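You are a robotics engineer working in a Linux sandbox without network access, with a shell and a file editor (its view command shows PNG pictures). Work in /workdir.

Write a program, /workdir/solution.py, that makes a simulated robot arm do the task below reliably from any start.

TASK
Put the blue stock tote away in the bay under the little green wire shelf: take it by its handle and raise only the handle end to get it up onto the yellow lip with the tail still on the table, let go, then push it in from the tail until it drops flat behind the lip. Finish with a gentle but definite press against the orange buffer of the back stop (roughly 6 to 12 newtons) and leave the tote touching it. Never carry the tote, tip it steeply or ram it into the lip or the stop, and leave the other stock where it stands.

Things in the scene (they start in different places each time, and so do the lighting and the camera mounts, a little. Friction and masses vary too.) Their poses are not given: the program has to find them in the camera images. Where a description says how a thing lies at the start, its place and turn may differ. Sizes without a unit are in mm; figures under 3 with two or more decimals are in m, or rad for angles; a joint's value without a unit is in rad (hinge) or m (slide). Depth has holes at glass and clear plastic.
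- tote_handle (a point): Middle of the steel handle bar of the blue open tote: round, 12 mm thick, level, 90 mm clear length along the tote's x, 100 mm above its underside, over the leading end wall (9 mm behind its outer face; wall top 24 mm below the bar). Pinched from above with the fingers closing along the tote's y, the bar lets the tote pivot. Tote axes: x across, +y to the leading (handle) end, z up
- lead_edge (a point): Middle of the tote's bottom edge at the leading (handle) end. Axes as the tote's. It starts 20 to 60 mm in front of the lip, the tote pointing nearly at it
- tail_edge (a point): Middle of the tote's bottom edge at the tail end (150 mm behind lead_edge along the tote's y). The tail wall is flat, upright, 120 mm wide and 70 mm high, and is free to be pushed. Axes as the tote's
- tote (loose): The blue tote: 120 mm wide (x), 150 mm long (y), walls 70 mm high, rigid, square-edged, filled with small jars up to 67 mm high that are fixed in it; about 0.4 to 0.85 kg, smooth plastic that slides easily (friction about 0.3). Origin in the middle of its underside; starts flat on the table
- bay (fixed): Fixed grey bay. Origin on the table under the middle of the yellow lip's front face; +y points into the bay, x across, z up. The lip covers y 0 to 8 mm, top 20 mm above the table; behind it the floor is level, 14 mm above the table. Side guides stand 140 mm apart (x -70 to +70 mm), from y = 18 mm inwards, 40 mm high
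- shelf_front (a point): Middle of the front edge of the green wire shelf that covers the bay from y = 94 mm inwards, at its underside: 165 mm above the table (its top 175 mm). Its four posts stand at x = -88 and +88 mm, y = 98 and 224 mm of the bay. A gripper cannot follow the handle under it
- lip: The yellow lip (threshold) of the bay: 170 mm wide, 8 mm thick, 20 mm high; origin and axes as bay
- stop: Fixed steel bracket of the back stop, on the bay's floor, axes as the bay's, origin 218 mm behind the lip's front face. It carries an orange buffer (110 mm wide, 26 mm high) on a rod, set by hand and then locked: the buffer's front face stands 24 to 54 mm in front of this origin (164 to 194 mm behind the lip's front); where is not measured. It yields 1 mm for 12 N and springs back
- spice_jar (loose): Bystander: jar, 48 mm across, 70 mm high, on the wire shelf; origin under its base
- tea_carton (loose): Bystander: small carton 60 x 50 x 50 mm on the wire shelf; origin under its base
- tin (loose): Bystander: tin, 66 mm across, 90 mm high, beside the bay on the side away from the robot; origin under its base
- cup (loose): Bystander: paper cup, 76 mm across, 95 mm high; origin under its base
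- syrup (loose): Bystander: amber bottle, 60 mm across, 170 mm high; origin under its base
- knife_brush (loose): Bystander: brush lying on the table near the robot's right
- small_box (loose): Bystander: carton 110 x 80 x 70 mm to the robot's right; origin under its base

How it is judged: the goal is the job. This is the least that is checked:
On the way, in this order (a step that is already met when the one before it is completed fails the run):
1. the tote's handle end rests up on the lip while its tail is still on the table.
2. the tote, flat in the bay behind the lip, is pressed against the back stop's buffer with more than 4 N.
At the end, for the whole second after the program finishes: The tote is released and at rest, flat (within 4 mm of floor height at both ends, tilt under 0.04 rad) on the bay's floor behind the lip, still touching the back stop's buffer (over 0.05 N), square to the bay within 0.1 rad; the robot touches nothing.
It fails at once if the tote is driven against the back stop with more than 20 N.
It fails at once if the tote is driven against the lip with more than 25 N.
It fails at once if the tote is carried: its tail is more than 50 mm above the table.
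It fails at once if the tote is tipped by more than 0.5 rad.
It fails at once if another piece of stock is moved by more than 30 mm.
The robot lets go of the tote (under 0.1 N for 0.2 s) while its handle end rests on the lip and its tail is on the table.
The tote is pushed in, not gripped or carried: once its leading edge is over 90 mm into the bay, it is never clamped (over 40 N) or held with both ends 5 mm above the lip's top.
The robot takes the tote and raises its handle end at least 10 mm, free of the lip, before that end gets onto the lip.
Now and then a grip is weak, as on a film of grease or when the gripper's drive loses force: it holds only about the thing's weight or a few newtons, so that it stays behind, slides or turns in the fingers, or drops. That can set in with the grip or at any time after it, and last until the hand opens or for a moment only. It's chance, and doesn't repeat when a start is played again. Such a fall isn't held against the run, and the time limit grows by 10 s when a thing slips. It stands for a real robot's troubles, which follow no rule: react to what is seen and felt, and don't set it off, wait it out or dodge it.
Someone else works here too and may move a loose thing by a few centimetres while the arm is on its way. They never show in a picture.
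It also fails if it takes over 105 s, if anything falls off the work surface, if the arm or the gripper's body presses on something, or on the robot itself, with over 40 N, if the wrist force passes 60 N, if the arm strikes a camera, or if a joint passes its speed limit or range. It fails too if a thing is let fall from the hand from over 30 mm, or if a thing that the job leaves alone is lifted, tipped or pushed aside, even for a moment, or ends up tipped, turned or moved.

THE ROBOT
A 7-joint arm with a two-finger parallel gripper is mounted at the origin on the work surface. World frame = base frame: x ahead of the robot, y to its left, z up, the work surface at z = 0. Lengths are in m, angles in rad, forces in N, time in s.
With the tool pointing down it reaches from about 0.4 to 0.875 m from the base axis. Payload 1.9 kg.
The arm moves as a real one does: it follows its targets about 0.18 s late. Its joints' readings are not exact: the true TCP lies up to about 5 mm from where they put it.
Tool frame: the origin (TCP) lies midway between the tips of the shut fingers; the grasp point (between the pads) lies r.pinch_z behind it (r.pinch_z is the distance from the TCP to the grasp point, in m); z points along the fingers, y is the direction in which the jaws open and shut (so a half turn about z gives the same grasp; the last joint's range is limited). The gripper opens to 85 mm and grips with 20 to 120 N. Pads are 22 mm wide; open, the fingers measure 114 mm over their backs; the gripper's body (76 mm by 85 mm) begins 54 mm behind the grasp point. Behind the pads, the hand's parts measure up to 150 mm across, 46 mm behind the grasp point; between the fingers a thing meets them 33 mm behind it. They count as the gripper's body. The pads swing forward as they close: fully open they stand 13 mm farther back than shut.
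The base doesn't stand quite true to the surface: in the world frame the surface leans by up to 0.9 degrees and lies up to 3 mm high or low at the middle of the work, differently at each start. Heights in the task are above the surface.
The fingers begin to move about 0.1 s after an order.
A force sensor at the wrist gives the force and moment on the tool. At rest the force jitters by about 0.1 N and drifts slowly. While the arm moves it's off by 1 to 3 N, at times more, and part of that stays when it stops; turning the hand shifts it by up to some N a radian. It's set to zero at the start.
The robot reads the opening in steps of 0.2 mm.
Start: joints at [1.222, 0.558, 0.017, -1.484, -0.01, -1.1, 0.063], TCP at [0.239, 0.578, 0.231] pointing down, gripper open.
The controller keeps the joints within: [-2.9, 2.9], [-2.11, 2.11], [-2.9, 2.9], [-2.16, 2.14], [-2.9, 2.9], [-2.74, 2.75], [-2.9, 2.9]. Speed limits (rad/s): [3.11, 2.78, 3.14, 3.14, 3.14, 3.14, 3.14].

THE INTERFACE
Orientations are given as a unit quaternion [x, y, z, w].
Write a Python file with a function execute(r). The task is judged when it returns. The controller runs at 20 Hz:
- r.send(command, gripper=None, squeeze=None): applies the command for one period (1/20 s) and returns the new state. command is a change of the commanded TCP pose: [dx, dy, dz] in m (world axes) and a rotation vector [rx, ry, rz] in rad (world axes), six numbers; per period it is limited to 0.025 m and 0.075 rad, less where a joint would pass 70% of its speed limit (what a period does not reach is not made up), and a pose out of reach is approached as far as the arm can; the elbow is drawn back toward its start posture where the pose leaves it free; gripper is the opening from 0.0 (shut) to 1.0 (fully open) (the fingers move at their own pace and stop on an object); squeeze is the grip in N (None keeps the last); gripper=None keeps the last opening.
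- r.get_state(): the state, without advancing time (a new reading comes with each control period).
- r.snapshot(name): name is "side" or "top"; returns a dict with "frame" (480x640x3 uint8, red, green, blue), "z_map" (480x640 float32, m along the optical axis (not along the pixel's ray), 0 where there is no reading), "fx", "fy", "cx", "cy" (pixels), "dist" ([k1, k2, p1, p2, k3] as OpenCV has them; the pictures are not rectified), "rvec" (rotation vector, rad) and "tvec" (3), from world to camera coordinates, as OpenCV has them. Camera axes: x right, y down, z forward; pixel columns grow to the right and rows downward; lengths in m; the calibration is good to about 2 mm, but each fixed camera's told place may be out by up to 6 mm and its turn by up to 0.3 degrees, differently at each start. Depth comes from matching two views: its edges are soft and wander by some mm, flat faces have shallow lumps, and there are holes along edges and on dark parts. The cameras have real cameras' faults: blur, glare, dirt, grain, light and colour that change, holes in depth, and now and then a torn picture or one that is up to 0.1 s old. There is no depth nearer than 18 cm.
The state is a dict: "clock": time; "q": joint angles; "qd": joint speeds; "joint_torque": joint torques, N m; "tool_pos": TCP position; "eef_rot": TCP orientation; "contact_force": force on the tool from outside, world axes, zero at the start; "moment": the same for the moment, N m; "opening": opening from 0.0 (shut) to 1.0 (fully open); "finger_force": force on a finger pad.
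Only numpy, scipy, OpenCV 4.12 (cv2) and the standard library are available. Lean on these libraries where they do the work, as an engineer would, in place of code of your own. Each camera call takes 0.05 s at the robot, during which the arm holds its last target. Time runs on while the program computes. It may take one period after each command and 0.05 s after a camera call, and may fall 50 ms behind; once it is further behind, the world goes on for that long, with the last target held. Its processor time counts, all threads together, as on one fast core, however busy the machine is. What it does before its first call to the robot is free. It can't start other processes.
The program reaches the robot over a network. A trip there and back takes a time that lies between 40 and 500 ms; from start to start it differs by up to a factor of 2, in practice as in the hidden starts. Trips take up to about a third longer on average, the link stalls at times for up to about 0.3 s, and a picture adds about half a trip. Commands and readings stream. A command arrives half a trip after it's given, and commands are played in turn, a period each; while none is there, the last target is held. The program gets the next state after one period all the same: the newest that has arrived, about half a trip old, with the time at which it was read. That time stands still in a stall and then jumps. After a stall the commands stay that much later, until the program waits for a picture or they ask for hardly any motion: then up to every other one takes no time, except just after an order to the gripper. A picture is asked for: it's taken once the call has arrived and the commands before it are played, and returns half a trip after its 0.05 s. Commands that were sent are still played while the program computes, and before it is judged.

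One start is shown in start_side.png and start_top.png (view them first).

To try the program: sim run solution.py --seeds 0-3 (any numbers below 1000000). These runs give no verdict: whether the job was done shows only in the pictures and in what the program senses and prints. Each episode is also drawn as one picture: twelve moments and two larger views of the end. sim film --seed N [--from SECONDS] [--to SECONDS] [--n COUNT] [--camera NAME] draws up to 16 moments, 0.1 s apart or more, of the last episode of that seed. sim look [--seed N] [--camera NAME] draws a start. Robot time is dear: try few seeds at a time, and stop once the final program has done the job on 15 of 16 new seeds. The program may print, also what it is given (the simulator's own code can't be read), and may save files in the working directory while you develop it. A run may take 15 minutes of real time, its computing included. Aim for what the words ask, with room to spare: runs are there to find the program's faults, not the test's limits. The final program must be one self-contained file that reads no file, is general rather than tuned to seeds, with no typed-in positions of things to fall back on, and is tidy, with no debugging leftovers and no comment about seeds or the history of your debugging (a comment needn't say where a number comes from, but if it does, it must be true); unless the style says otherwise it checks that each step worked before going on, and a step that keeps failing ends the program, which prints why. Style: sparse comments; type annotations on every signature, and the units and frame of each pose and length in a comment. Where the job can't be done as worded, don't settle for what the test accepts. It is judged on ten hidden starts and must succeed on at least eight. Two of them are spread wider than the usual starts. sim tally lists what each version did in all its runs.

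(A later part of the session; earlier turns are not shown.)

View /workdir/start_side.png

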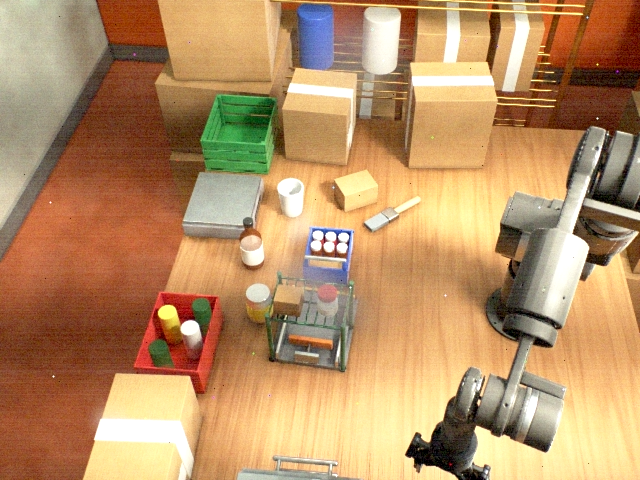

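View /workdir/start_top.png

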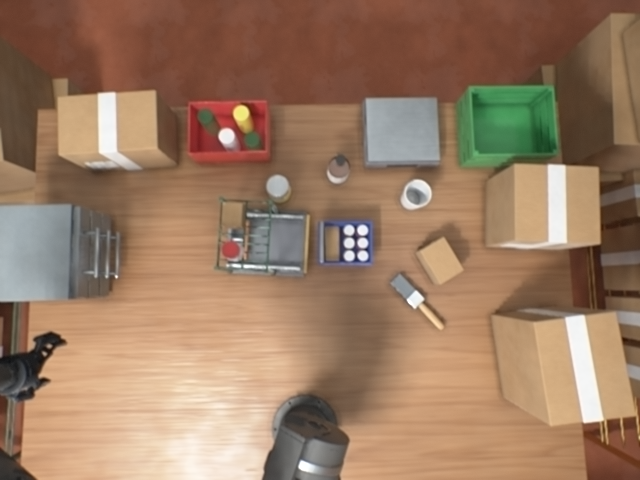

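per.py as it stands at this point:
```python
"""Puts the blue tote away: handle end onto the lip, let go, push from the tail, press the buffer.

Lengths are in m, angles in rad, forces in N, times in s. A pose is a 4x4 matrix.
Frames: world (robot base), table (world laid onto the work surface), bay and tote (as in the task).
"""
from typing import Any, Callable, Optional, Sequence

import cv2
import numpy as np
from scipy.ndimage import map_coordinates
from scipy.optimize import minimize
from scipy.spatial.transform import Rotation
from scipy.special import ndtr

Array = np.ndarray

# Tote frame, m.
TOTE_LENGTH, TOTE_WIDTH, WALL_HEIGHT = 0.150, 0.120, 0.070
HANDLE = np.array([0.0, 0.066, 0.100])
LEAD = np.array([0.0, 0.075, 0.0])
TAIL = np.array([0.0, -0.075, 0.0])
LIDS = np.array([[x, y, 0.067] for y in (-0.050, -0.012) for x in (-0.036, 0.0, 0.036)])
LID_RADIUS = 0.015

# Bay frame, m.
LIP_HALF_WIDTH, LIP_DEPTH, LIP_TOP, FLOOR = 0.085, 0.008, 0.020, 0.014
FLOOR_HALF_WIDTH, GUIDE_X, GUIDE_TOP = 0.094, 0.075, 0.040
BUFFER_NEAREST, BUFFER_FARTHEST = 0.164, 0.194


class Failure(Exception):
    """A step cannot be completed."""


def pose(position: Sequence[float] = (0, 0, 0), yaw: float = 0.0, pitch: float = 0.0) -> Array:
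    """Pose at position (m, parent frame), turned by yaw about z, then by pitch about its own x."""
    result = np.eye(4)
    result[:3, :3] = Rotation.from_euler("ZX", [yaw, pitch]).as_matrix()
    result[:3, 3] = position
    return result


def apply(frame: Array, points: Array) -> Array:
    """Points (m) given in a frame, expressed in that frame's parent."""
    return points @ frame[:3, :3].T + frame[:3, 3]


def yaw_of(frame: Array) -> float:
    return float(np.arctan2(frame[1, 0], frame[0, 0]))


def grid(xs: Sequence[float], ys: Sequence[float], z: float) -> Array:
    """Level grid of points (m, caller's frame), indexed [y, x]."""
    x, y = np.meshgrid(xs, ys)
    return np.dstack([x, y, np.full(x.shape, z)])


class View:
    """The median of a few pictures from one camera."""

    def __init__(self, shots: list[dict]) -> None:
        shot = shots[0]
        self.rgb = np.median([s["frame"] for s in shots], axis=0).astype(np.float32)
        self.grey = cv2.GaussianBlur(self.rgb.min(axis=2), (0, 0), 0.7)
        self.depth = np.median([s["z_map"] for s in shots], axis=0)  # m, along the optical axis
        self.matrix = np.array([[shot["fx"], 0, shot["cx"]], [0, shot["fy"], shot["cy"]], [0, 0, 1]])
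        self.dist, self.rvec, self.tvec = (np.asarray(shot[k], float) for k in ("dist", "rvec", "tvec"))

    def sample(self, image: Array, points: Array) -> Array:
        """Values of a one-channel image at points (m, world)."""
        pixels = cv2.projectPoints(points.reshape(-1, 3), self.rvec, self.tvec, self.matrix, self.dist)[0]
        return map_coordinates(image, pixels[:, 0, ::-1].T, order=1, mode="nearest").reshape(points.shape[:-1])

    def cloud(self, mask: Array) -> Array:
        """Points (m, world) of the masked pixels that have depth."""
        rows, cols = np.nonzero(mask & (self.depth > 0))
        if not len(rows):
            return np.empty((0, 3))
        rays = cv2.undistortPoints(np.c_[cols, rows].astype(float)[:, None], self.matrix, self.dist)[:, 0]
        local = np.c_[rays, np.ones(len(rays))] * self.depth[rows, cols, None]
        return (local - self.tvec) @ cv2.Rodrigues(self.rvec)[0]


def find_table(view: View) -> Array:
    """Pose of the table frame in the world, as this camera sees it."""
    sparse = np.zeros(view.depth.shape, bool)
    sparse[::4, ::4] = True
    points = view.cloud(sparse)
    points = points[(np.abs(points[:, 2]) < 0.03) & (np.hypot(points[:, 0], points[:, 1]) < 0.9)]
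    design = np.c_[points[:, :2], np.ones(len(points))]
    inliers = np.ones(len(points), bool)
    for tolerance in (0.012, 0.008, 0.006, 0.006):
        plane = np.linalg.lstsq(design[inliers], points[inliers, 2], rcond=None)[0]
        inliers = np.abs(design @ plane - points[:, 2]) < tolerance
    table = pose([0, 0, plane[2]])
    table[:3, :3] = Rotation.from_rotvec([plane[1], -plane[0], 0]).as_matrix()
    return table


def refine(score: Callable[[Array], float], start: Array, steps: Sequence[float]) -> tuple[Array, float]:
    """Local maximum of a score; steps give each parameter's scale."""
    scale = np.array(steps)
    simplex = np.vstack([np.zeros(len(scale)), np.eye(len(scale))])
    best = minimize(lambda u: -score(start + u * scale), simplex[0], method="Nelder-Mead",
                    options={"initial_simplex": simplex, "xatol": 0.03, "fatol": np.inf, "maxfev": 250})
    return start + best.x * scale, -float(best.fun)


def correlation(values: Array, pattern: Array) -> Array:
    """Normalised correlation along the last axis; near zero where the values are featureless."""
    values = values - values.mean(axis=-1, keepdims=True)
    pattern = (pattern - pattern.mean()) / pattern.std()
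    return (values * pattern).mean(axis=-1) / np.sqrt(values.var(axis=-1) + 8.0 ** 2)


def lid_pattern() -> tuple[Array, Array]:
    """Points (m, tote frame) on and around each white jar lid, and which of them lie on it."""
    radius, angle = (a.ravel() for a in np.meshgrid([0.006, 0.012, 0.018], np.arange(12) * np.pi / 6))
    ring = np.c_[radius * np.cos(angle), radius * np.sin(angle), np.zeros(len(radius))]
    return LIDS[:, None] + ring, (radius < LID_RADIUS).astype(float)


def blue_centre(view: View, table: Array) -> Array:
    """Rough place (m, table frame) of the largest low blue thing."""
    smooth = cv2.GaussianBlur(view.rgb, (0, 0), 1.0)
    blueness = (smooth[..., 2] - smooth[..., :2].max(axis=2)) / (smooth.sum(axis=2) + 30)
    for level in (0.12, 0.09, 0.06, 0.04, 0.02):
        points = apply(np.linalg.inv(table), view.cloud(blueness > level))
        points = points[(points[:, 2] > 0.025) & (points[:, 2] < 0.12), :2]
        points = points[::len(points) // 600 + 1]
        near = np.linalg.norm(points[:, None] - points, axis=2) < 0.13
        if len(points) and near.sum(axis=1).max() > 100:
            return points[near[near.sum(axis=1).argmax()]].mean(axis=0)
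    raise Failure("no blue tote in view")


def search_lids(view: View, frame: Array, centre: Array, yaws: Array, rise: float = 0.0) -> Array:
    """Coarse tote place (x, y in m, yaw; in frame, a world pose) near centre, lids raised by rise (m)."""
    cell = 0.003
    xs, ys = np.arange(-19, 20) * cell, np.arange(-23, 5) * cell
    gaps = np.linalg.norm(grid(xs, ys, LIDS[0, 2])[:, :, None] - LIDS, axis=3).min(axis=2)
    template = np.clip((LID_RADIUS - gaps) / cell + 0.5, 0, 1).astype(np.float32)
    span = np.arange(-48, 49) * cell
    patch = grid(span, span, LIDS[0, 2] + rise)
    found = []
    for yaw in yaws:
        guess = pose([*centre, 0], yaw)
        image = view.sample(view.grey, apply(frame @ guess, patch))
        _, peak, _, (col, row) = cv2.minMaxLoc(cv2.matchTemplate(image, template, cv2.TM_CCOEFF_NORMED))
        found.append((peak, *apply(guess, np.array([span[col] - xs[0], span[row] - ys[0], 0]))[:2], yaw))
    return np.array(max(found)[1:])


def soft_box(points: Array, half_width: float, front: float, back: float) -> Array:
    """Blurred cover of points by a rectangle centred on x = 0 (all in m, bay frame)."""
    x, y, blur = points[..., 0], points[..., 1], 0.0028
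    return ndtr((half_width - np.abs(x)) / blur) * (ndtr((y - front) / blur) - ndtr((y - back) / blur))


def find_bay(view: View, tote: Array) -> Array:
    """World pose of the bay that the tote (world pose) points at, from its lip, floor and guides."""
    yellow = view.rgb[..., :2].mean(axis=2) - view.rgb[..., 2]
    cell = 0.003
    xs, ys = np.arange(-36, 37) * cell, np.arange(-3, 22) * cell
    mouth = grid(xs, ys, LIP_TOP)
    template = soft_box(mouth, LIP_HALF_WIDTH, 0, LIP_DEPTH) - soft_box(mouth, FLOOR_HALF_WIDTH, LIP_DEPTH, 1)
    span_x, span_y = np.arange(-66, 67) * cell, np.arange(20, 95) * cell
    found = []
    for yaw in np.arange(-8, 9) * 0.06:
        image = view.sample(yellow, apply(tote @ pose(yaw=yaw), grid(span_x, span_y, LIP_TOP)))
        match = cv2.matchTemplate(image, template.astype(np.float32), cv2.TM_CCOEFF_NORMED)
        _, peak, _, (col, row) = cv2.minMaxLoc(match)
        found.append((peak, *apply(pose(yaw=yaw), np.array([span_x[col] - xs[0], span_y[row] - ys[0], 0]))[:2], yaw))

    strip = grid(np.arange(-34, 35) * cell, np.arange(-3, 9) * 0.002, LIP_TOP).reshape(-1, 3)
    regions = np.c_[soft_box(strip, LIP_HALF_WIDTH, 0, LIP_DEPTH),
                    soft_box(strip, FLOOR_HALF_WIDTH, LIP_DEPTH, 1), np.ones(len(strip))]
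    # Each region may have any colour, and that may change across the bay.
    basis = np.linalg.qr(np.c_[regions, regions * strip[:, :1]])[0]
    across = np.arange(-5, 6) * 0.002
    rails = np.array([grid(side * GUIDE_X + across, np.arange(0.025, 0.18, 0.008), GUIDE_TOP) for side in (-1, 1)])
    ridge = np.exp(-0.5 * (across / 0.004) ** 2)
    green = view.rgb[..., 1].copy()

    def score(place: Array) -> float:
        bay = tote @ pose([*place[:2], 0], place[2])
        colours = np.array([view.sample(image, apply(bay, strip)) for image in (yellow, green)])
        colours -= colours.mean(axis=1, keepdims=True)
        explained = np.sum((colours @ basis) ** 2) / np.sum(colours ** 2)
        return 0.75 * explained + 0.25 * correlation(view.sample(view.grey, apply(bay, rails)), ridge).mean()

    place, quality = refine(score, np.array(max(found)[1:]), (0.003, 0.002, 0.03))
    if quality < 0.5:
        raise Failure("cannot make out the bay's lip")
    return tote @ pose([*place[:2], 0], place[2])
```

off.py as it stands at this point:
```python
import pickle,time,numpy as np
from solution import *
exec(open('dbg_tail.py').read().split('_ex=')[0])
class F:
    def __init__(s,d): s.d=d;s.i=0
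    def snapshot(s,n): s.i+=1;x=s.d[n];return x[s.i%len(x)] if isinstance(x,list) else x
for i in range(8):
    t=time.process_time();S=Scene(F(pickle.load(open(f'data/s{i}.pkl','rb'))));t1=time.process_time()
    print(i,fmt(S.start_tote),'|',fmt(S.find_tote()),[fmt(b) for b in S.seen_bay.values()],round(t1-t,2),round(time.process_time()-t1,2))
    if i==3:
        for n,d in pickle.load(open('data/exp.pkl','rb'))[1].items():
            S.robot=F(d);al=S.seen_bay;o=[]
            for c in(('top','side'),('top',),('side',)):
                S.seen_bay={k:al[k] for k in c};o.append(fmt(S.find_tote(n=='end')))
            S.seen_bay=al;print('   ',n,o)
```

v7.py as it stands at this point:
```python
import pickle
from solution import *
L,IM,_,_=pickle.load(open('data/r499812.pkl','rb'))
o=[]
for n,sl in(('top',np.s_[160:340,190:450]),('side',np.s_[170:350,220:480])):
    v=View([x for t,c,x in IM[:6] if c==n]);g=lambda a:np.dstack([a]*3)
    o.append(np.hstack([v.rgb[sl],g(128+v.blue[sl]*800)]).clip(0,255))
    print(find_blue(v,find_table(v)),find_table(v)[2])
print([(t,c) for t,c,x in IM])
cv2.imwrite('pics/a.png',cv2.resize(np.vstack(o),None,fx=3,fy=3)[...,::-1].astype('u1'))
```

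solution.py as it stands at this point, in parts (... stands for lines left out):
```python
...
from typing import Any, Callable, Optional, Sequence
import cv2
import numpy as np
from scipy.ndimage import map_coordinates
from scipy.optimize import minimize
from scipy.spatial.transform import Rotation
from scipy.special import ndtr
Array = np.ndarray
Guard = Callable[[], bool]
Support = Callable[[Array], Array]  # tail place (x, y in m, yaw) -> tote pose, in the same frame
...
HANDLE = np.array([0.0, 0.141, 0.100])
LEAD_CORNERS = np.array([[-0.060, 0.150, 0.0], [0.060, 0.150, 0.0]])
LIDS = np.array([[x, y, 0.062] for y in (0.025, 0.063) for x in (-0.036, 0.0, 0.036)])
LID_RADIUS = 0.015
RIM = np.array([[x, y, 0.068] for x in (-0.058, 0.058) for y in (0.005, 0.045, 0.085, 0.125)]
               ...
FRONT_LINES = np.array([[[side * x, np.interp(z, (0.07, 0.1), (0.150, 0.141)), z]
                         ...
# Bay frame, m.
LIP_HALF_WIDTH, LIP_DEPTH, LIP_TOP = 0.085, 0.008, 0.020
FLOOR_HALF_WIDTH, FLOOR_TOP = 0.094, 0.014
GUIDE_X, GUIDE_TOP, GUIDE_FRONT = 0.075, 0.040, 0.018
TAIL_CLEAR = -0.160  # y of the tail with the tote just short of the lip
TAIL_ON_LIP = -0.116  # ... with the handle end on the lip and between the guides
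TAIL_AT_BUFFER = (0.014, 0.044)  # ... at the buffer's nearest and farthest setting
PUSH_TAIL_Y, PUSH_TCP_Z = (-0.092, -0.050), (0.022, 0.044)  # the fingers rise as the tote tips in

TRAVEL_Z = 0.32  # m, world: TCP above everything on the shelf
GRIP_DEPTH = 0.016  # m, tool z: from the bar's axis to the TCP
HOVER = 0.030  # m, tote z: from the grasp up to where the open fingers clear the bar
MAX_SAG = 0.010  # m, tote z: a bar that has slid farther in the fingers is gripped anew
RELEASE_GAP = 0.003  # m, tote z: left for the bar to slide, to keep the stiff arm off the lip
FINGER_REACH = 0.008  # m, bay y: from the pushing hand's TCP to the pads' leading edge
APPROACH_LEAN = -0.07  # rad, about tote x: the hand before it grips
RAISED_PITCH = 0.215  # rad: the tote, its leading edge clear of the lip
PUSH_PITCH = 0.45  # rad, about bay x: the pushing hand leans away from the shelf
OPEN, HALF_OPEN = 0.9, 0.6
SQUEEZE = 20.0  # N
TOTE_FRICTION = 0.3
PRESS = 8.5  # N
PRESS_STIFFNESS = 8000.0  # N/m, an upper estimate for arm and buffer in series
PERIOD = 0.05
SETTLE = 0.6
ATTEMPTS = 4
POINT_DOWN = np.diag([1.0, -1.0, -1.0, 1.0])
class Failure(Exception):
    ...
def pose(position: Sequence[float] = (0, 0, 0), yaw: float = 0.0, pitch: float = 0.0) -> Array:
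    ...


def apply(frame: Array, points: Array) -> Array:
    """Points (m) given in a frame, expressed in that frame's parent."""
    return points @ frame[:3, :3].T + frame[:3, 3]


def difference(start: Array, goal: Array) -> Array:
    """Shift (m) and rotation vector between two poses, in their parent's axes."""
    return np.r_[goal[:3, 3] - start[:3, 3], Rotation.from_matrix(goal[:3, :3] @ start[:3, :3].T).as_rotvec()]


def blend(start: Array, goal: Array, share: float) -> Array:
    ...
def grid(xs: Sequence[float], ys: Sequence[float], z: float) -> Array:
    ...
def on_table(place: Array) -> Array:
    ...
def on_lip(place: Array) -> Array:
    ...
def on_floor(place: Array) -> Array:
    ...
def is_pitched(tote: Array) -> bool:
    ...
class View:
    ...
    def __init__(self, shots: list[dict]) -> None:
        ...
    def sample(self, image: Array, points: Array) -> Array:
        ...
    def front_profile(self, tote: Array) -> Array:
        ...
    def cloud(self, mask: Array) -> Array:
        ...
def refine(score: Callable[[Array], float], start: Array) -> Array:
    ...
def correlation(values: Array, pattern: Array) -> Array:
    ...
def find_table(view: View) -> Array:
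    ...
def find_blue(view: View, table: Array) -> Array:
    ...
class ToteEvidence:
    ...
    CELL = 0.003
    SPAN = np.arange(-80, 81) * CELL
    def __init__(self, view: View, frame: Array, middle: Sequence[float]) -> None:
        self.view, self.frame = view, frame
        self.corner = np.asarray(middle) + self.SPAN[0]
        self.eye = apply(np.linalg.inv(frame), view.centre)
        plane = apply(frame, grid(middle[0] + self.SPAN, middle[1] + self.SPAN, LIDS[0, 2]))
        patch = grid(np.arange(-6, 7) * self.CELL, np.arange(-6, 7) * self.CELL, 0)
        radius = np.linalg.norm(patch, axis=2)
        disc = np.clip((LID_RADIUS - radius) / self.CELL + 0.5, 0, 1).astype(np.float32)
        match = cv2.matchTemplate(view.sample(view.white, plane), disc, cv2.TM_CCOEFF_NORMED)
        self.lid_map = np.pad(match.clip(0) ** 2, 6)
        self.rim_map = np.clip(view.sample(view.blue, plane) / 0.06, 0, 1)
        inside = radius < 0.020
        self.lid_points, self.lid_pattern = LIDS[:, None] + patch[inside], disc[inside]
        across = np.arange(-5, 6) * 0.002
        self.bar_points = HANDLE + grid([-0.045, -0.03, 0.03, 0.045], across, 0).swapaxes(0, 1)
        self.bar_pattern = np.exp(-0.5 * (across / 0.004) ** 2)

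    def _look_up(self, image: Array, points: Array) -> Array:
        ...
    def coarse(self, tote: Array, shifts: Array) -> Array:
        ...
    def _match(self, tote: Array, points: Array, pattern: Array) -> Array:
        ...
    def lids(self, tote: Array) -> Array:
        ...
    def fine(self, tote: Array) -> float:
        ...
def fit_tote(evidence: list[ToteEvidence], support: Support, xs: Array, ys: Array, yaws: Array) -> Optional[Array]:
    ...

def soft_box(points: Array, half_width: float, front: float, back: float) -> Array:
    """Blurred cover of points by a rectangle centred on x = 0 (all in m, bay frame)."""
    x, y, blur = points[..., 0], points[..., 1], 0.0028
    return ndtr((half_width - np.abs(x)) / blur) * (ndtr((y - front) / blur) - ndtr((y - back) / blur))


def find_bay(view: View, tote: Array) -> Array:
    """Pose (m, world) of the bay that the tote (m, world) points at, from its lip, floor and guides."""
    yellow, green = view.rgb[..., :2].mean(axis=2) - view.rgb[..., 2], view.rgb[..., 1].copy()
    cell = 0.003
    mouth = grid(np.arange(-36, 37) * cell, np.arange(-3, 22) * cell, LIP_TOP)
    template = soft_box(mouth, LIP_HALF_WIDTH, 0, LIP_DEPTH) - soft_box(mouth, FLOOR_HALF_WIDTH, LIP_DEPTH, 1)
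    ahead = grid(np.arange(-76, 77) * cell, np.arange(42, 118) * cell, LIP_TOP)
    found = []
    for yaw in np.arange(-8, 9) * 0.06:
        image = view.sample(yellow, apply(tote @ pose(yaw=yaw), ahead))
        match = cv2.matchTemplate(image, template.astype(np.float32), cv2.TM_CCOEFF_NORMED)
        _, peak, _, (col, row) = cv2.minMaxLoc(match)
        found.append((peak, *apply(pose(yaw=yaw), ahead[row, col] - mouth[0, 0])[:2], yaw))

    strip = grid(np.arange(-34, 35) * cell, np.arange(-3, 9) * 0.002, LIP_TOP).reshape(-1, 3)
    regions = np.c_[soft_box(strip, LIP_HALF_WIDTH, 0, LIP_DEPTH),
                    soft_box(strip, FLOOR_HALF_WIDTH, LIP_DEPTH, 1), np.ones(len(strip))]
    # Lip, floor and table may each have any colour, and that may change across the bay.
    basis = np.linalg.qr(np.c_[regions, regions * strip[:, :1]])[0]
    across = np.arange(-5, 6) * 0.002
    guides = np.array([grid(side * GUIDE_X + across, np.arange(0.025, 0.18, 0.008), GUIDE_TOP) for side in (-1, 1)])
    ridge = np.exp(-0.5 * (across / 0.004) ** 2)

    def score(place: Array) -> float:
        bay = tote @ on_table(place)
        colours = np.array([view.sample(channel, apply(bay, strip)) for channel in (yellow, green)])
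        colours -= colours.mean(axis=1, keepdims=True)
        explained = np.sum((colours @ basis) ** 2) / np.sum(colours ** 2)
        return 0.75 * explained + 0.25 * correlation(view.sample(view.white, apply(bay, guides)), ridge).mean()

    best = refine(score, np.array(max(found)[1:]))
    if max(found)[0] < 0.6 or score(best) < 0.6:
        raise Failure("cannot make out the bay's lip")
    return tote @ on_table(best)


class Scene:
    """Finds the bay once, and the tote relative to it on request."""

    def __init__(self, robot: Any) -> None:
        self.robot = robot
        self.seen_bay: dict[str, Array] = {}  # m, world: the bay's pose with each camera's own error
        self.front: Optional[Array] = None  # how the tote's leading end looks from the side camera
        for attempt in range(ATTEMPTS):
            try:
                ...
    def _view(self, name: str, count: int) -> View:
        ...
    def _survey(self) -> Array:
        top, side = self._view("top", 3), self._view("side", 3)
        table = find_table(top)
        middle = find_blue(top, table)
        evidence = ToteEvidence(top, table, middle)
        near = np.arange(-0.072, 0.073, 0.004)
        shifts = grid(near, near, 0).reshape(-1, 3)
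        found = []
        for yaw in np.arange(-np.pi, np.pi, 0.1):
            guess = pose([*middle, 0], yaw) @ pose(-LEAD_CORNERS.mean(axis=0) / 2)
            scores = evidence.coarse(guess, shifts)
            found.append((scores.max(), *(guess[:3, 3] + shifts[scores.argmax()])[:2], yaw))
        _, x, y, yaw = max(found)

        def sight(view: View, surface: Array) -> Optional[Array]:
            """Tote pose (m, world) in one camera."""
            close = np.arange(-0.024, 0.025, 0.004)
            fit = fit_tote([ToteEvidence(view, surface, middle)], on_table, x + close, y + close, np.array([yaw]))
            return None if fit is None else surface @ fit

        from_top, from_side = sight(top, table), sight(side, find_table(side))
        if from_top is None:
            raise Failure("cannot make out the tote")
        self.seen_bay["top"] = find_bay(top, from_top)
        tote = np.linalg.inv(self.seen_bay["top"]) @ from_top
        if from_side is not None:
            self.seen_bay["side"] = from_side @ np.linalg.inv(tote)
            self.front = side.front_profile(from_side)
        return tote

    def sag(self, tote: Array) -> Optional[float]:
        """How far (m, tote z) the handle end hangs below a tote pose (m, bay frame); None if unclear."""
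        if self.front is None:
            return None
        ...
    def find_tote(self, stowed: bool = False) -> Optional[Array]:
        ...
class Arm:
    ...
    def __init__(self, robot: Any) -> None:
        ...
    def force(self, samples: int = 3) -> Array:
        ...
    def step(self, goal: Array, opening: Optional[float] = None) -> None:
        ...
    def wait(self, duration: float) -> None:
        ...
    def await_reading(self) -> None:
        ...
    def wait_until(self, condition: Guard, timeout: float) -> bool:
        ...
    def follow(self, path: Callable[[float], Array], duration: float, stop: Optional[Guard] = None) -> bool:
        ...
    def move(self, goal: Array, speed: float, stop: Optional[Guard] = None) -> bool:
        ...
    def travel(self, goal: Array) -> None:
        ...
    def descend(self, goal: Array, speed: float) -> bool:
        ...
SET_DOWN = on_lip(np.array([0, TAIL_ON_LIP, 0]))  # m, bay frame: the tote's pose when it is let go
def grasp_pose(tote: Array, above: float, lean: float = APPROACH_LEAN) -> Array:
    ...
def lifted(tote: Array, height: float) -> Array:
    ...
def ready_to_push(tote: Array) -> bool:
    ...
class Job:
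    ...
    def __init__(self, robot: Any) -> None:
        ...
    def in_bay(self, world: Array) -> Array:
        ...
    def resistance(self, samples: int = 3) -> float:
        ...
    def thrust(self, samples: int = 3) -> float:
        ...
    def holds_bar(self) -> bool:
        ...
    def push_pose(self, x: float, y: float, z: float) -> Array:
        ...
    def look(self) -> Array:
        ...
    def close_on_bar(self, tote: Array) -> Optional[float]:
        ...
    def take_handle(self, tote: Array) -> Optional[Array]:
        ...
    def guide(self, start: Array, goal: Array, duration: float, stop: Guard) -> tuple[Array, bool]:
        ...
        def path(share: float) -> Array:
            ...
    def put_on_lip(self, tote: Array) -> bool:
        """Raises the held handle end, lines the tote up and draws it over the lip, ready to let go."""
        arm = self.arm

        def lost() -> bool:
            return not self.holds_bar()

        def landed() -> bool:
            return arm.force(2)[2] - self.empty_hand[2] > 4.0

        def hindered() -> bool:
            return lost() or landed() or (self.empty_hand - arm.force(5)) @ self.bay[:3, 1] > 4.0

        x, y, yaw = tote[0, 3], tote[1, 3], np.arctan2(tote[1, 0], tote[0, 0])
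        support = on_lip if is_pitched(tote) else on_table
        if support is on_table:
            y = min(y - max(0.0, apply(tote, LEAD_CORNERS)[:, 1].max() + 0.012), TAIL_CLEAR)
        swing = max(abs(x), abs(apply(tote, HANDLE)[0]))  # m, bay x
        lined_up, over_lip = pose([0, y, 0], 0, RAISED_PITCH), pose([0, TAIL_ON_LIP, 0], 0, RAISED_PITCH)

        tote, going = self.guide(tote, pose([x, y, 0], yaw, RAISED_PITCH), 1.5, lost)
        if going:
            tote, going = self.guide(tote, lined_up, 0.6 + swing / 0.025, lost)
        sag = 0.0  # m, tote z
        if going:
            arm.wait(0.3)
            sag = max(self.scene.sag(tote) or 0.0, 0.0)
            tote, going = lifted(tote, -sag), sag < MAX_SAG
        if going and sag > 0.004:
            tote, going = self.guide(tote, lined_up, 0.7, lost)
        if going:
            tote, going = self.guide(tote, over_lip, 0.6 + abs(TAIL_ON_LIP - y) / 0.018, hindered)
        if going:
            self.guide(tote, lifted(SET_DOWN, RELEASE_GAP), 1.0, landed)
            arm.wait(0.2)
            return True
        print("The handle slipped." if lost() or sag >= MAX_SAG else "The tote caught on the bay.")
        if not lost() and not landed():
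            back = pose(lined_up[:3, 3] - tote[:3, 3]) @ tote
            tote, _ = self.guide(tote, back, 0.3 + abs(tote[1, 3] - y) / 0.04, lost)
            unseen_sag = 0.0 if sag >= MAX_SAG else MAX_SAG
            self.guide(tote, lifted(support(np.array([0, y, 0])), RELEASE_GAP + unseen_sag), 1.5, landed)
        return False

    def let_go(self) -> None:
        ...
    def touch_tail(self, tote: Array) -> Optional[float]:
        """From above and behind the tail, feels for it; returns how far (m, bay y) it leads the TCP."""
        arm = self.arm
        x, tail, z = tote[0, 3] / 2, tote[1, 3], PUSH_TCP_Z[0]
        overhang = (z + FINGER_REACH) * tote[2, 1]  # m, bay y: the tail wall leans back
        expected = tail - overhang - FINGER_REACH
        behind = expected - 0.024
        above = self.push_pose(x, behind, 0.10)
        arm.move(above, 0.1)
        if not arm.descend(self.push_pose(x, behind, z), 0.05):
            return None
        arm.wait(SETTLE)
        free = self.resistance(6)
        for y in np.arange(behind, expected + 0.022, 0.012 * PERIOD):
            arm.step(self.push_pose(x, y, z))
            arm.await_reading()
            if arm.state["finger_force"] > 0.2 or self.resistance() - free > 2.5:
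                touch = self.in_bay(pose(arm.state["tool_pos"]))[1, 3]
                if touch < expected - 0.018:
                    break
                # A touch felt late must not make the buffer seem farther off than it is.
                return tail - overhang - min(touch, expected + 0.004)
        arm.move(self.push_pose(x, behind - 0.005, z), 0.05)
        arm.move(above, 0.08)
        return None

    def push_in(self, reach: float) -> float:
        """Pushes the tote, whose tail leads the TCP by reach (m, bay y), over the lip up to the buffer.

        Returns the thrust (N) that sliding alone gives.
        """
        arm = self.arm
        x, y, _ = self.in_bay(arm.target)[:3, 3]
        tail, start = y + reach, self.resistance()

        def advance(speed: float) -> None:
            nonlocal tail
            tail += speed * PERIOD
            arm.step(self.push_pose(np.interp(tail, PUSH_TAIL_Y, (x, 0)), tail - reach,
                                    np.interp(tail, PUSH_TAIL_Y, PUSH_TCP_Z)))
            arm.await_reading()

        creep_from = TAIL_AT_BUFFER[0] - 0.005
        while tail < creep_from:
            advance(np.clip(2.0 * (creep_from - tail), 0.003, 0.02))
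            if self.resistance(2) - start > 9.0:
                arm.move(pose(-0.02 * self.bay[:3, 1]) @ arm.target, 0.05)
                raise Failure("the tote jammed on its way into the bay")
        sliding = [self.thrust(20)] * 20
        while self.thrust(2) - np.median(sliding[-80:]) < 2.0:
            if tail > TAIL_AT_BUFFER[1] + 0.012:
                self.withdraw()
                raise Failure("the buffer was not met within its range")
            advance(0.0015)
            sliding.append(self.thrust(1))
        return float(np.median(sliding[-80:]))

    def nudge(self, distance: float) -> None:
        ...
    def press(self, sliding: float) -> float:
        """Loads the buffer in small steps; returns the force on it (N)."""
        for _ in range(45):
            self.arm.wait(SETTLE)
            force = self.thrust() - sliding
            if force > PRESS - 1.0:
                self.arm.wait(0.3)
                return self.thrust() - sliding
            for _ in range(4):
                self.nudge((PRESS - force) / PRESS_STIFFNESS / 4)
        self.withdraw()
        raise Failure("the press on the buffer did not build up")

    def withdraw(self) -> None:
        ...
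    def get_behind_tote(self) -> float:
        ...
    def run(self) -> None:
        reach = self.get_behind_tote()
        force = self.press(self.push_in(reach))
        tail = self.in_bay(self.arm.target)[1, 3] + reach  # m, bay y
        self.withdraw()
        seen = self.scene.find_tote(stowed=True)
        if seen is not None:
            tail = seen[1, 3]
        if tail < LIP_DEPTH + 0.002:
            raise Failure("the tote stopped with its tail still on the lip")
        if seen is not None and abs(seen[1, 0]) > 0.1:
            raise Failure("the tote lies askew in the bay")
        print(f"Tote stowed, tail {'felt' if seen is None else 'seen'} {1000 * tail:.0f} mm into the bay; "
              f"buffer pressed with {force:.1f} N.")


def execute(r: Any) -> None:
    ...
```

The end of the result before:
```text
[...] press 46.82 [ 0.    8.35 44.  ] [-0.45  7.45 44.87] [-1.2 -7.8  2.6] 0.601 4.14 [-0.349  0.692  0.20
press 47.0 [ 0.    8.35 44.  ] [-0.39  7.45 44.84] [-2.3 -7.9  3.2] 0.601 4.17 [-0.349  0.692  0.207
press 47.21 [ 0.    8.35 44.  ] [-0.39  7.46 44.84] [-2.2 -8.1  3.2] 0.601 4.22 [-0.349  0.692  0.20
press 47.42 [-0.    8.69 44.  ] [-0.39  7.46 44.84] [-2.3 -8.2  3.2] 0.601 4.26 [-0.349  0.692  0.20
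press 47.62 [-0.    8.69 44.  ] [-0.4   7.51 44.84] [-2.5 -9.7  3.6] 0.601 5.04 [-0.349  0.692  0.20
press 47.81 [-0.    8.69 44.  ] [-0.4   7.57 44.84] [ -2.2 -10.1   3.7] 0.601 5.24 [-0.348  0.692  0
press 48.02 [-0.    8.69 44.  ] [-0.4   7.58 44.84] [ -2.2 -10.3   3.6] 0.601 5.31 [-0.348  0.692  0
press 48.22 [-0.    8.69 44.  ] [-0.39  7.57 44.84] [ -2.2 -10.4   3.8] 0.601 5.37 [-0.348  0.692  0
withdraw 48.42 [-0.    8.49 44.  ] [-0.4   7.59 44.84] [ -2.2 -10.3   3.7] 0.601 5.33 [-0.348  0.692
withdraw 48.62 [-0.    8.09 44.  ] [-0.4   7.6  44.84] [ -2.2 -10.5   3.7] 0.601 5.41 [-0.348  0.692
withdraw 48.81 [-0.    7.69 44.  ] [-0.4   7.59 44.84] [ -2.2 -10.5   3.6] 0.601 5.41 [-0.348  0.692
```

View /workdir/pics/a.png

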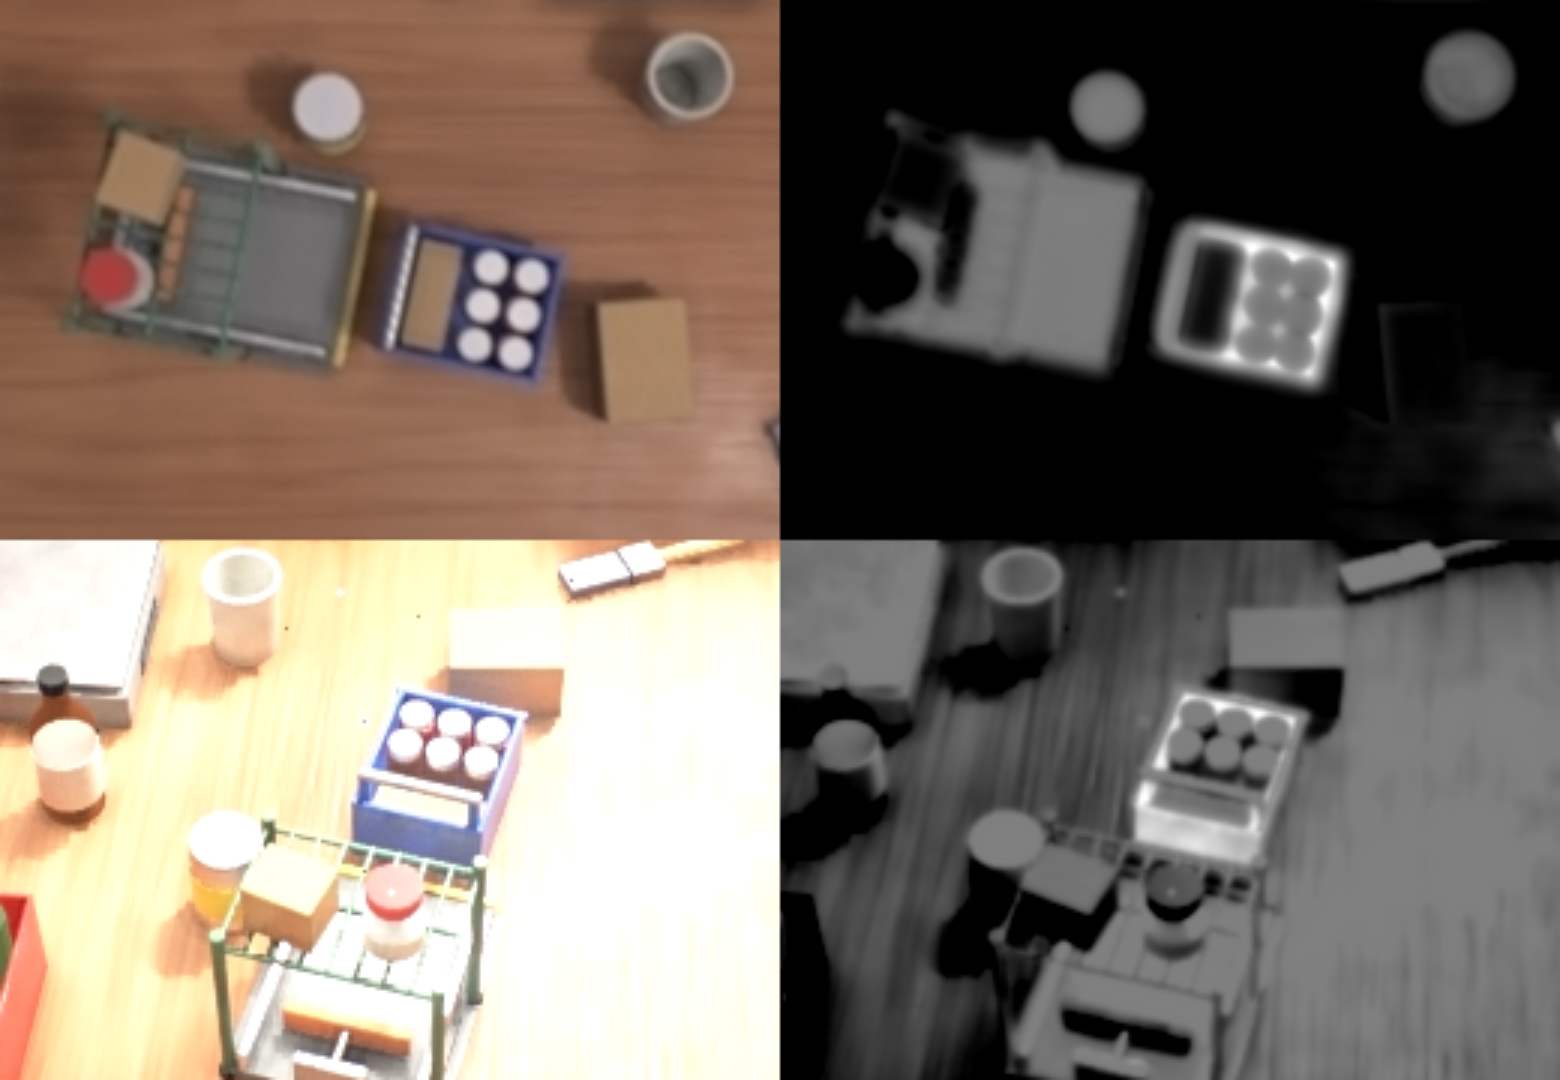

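```bash
cd /workdir; python3 - <<'E'
s=open('solution.py').read()
def rep(a,b):
    global s
    assert s.count(a)==1,a
    s=s.replace(a,b)
def between(a,b,new):
    global s
    i=s.index(a);j=s.index(b,i);s=s[:i]+new+s[j:]
rep("        self.rim_map = np.clip(view.sample(view.blue, plane) / 0.06, 0, 1)\n",
'''        blue = view.sample(view.blue, plane)
        wood, bluest = np.percentile(blue, (20, 99))
        self.rim_map = np.clip((blue - wood) / (bluest - wood + 1e-6), 0, 1) ** 2
''')
between("def find_bay(","    yellow, green",'''def find_bay(view: View, tote: Array) -> tuple[float, Array]:
    """Match (up to 1) and pose (m, world) of the lip, floor and guides ahead of a tote (m, world)."""
''')
between("    if max(found)[0] < 0.6","\n\nclass Scene","    return (max(found)[0] + score(best)) / 2, tote @ on_table(best)\n")
between("        _, x, y, yaw = max(found)","        if from_side is not None",'''        _, x, y, yaw = max(found)

        def sight(view: View, surface: Array, rough: Array) -> Optional[Array]:
            """Tote pose (m, world) in one camera, near a rough pose (m, table frame)."""
            close = np.arange(-0.024, 0.025, 0.004)
            fit = fit_tote([ToteEvidence(view, surface, middle)], on_table,
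                           rough[0, 3] + close, rough[1, 3] + close, np.array([yaw_of(rough)]))
            return None if fit is None else surface @ fit

        lids = sight(top, table, pose([x, y, 0], yaw))
        if lids is None:
            raise Failure("cannot make out the tote")
        # The lids look the same after a half turn; the tote is the way round that points at the bay.
        turned = lids @ pose([0, 2 * LIDS[:, 1].mean(), 0], np.pi)
        match, bay, from_top = max(((*find_bay(top, way), way) for way in (lids, turned)), key=lambda fit: fit[0])
        print('match',round(match,2),from_top is lids,round(min(find_bay(top,w)[0] for w in (lids,turned)),2),end=' ')#DBG
        if match < 0.72:
            raise Failure("cannot make out the bay's lip")
        self.seen_bay["top"] = bay
        tote = np.linalg.inv(bay) @ from_top
        from_side = sight(side, find_table(side), np.linalg.inv(table) @ from_top)
''')
rep("def difference(",'''def yaw_of(frame: Array) -> float:
    return float(np.arctan2(frame[1, 0], frame[0, 0]))


def difference(''')
rep("np.arctan2(tote[1, 0], tote[0, 0])","yaw_of(tote)")
rep("abs(seen[1, 0]) > 0.1","abs(yaw_of(seen)) > 0.1")
rep("y = min(y - max(0.0, apply(tote, LEAD_CORNERS)[:, 1].max() + 0.012), TAIL_CLEAR)",
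 """# The tail slides up as far as the lip allows, so that the handle rises nearly straight.
            y = min(y + 0.015, y - apply(tote, LEAD_CORNERS)[:, 1].max() - 0.015, TAIL_CLEAR)""")
rep("tail slides up as","tail slides forward as")
rep("PUSH_PITCH = 0.45","PUSH_PITCH = 0.35")
rep("(0.022, 0.044)","(0.026, 0.046)")
rep("behind = expected - 0.024","behind = expected - 0.014")
rep("self.push_pose(x, behind, 0.10)","self.push_pose(x, behind - 0.018, 0.10)")
rep("touch < expected - 0.018","touch < behind + 0.002")
rep("TAIL_AT_BUFFER[0] - 0.005","TAIL_AT_BUFFER[0] - 0.007")
between("            if force > PRESS - 1.0:","            for _ in range(4)",'''            if force > PRESS - 1.0:
                self.arm.wait(0.4)
                force = self.thrust() - sliding
                if force > PRESS - 1.3:
                    return force
''')
open('solution.py','w').write(s)
E
cat > off2.py <<'E'
import pickle,glob
from solution import *
exec(open('dbg_tail.py').read().split('_ex=')[0])
class F:
    def __init__(s,im): s.d={n:[x for t,c,x in im if c==n] for n in('top','side')};s.i={'top':0,'side':0}
    def snapshot(s,n):
        x=s.d[n][s.i[n]%len(s.d[n])];s.i[n]+=1
        return x if x['z_map'] is not None else dict(x,z_map=np.zeros((480,640)))
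ims=[]
for f in sorted(glob.glob('data/r*.pkl')):
    L,IM,b,_=pickle.load(open(f,'rb'));S=Scene(F(IM[:6]));print(f,fmt(S.start_tote),list(S.seen_bay))
    ft=[x for x in IM if x[0]=='find_tote'];o=[]
    for k in range(0,len(ft)-1,2):
        S.robot=F(ft[k:k+2]);o.append(fmt(S.find_tote(k==len(ft)-2 and len(IM)<24)))
    print('    ',o)
    v=View([x for t,c,x in IM[:3]]);g=apply(S.seen_bay['top'],grid(np.arange(-.12,.12,.0005),np.arange(.05,-.03,-.0005),.02))
    a=np.dstack([v.sample(v.rgb[...,k],g) for k in (2,1,0)]).astype('u1').copy();cv2.rectangle(a,(70,84),(410,100),(0,0,255));cv2.putText(a,f[5:12],(150,30),0,.7,(255,255,255));ims.append(a)
ims+=[a*0]*(-len(ims)%3)
cv2.imwrite('pics/a.png',np.vstack([np.hstack(ims[k:k+3]) for k in range(0,len(ims),3)]))
E
python3 off2.py; sed -i '/#DBG/d' solution.py
```

View /workdir/pics/a.png

```text
match 0.88 True 0.66 data/r159972.pkl x9.2 y-208.7 yaw0.082 p-0.000 ['top', 'side']
     ['x9.3 y-209.0 yaw0.080 p0.000', 'x9.5 y-208.9 yaw0.083 p0.000', 'x11.9 y-215.2 yaw0.083 p0.000', 'x12.3 y-225.5 yaw0.088 p0.000', 'x12.6 y-225.5 yaw0.088 p0.000', 'x13.3 y-224.8 yaw0.091 p0.000', 'x-0.3 y-207.9 yaw0.000 p0.000', 'x0.0 y-207.6 yaw0.006 p0.000']
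match 0.78 True 0.51 data/r206990.pkl x-16.8 y-172.8 yaw-0.094 p0.000 ['top', 'side']
     ['x-16.7 y-172.6 yaw-0.092 p0.000', 'x-16.0 y-179.7 yaw-0.072 p0.000', 'x0.2 y-116.6 yaw-0.019 p0.169', 'x-0.9 y19.7 yaw0.005 p0.000']
match 0.91 True 0.57 data/r215371.pkl x-6.6 y-193.6 yaw-0.018 p-0.000 ['top', 'side']
     ['x-6.8 y-193.7 yaw-0.022 p0.000', 'x-7.2 y-189.4 yaw-0.031 p0.000', 'x0.9 y-116.1 yaw0.014 p0.170', 'x0.8 y38.7 yaw-0.001 p0.000']
match 0.82 True 0.54 data/r279819.pkl x-20.8 y-171.3 yaw-0.115 p0.000 ['top', 'side']
     ['x-20.9 y-171.5 yaw-0.116 p0.000', 'x-21.0 y-173.8 yaw-0.119 p0.000', 'x0.6 y-115.6 yaw0.010 p0.170', 'x0.6 y19.6 yaw0.010 p0.000']
match 0.91 True 0.63 data/r286350.pkl x-0.3 y-203.6 yaw-0.036 p-0.000 ['top', 'side']
     ['x-0.2 y-203.7 yaw-0.037 p0.000', 'x0.3 y-201.3 yaw-0.034 p0.000', 'x0.9 y-114.6 yaw0.006 p0.172', 'x0.4 y27.6 yaw0.007 p0.000']
match 0.91 True 0.33 data/r296953.pkl x5.2 y-188.7 yaw-0.080 p-0.000 ['top', 'side']
     ['x5.3 y-189.0 yaw-0.078 p0.000', 'x6.4 y-185.0 yaw-0.073 p0.000', 'x0.6 y-115.2 yaw0.008 p0.171', 'x-0.2 y14.3 yaw0.007 p0.000']
match 0.91 True 0.58 data/r317468.pkl x-2.0 y-194.7 yaw-0.080 p0.000 ['top', 'side']
     ['x-2.0 y-194.9 yaw-0.079 p0.000', 'x-1.4 y-198.2 yaw-0.066 p0.000', 'x-0.4 y-114.9 yaw-0.014 p0.171', 'x0.8 y38.2 yaw0.003 p0.000']
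match 0.91 True 0.44 data/r366610.pkl x2.6 y-191.1 yaw-0.062 p-0.000 ['top', 'side']
     ['x2.8 y-191.4 yaw-0.058 p0.000', 'x2.3 y-196.1 yaw-0.071 p0.000', 'x0.3 y-117.2 yaw0.017 p0.168', 'x0.1 y16.1 yaw0.001 p0.000']
match 0.91 True 0.59 data/r366849.pkl x-0.4 y-174.3 yaw0.085 p-0.000 ['top', 'side']
     ['x-0.6 y-174.7 yaw0.076 p0.000', 'x2.0 y-174.4 yaw0.074 p0.000', 'x0.7 y-115.7 yaw0.017 p0.170', 'x0.1 y25.6 yaw0.011 p0.000']
match 0.87 True 0.6 data/r430928.pkl x14.0 y-173.3 yaw0.053 p0.000 ['top', 'side']
     ['x14.0 y-173.5 yaw0.054 p0.000', 'x13.7 y-172.2 yaw0.046 p0.000', 'x0.5 y-116.6 yaw0.002 p0.169', 'x-0.2 y35.3 yaw-0.002 p0.000']
match 0.88 True 0.53 data/r464979.pkl x-9.7 y-200.6 yaw-0.087 p-0.000 ['top', 'side']
     ['x-9.6 y-200.5 yaw-0.085 p0.000', 'x-9.3 y-200.0 yaw-0.081 p0.000', 'x0.6 y-204.3 yaw0.007 p0.000', 'x0.2 y-204.5 yaw-0.003 p0.000', 'x1.0 y-203.5 yaw0.009 p0.000', 'x0.4 y-115.0 yaw-0.005 p0.171', 'x-0.9 y35.9 yaw0.004 p0.000']
match 0.75 True 0.61 data/r499812.pkl x-5.1 y-181.0 yaw-0.020 p-0.000 ['top', 'side']
     ['x-5.2 y-181.2 yaw-0.027 p0.000', 'x-5.2 y-181.0 yaw-0.025 p0.000', 'x-5.2 y-181.1 yaw-0.026 p0.000']
match 0.88 True 0.51 data/r546633.pkl x7.3 y-187.2 yaw0.052 p-0.000 ['top', 'side']
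     ['x7.5 y-187.4 yaw0.051 p0.000', 'x7.9 y-188.8 yaw0.055 p0.000', 'x0.8 y-115.6 yaw0.000 p0.170', 'x-1.0 y14.8 yaw-0.004 p0.000']
match 0.85 True 0.52 data/r554175.pkl x-6.3 y-180.7 yaw-0.113 p0.000 ['top', 'side']
     ['x-6.3 y-180.8 yaw-0.113 p0.000', 'x-5.3 y-175.8 yaw-0.118 p0.000', 'x-0.4 y-117.2 yaw0.006 p0.168', 'x-0.9 y31.6 yaw-0.001 p0.000']
match 0.91 True 0.55 data/r559881.pkl x13.8 y-184.8 yaw-0.038 p0.000 ['top', 'side']
     ['x13.6 y-185.2 yaw-0.048 p0.000', 'x13.9 y-186.8 yaw-0.042 p0.000', 'x0.7 y-117.4 yaw0.009 p0.168', 'x-0.6 y18.7 yaw-0.003 p0.000']
match 0.91 False 0.56 data/r626784.pkl x7.1 y-204.6 yaw0.080 p0.000 ['top', 'side']
     ['x7.4 y-204.5 yaw0.080 p0.000', 'x7.2 y-202.5 yaw0.082 p0.000', 'x0.5 y-117.5 yaw0.003 p0.168', 'x1.1 y40.2 yaw-0.002 p0.000']
```

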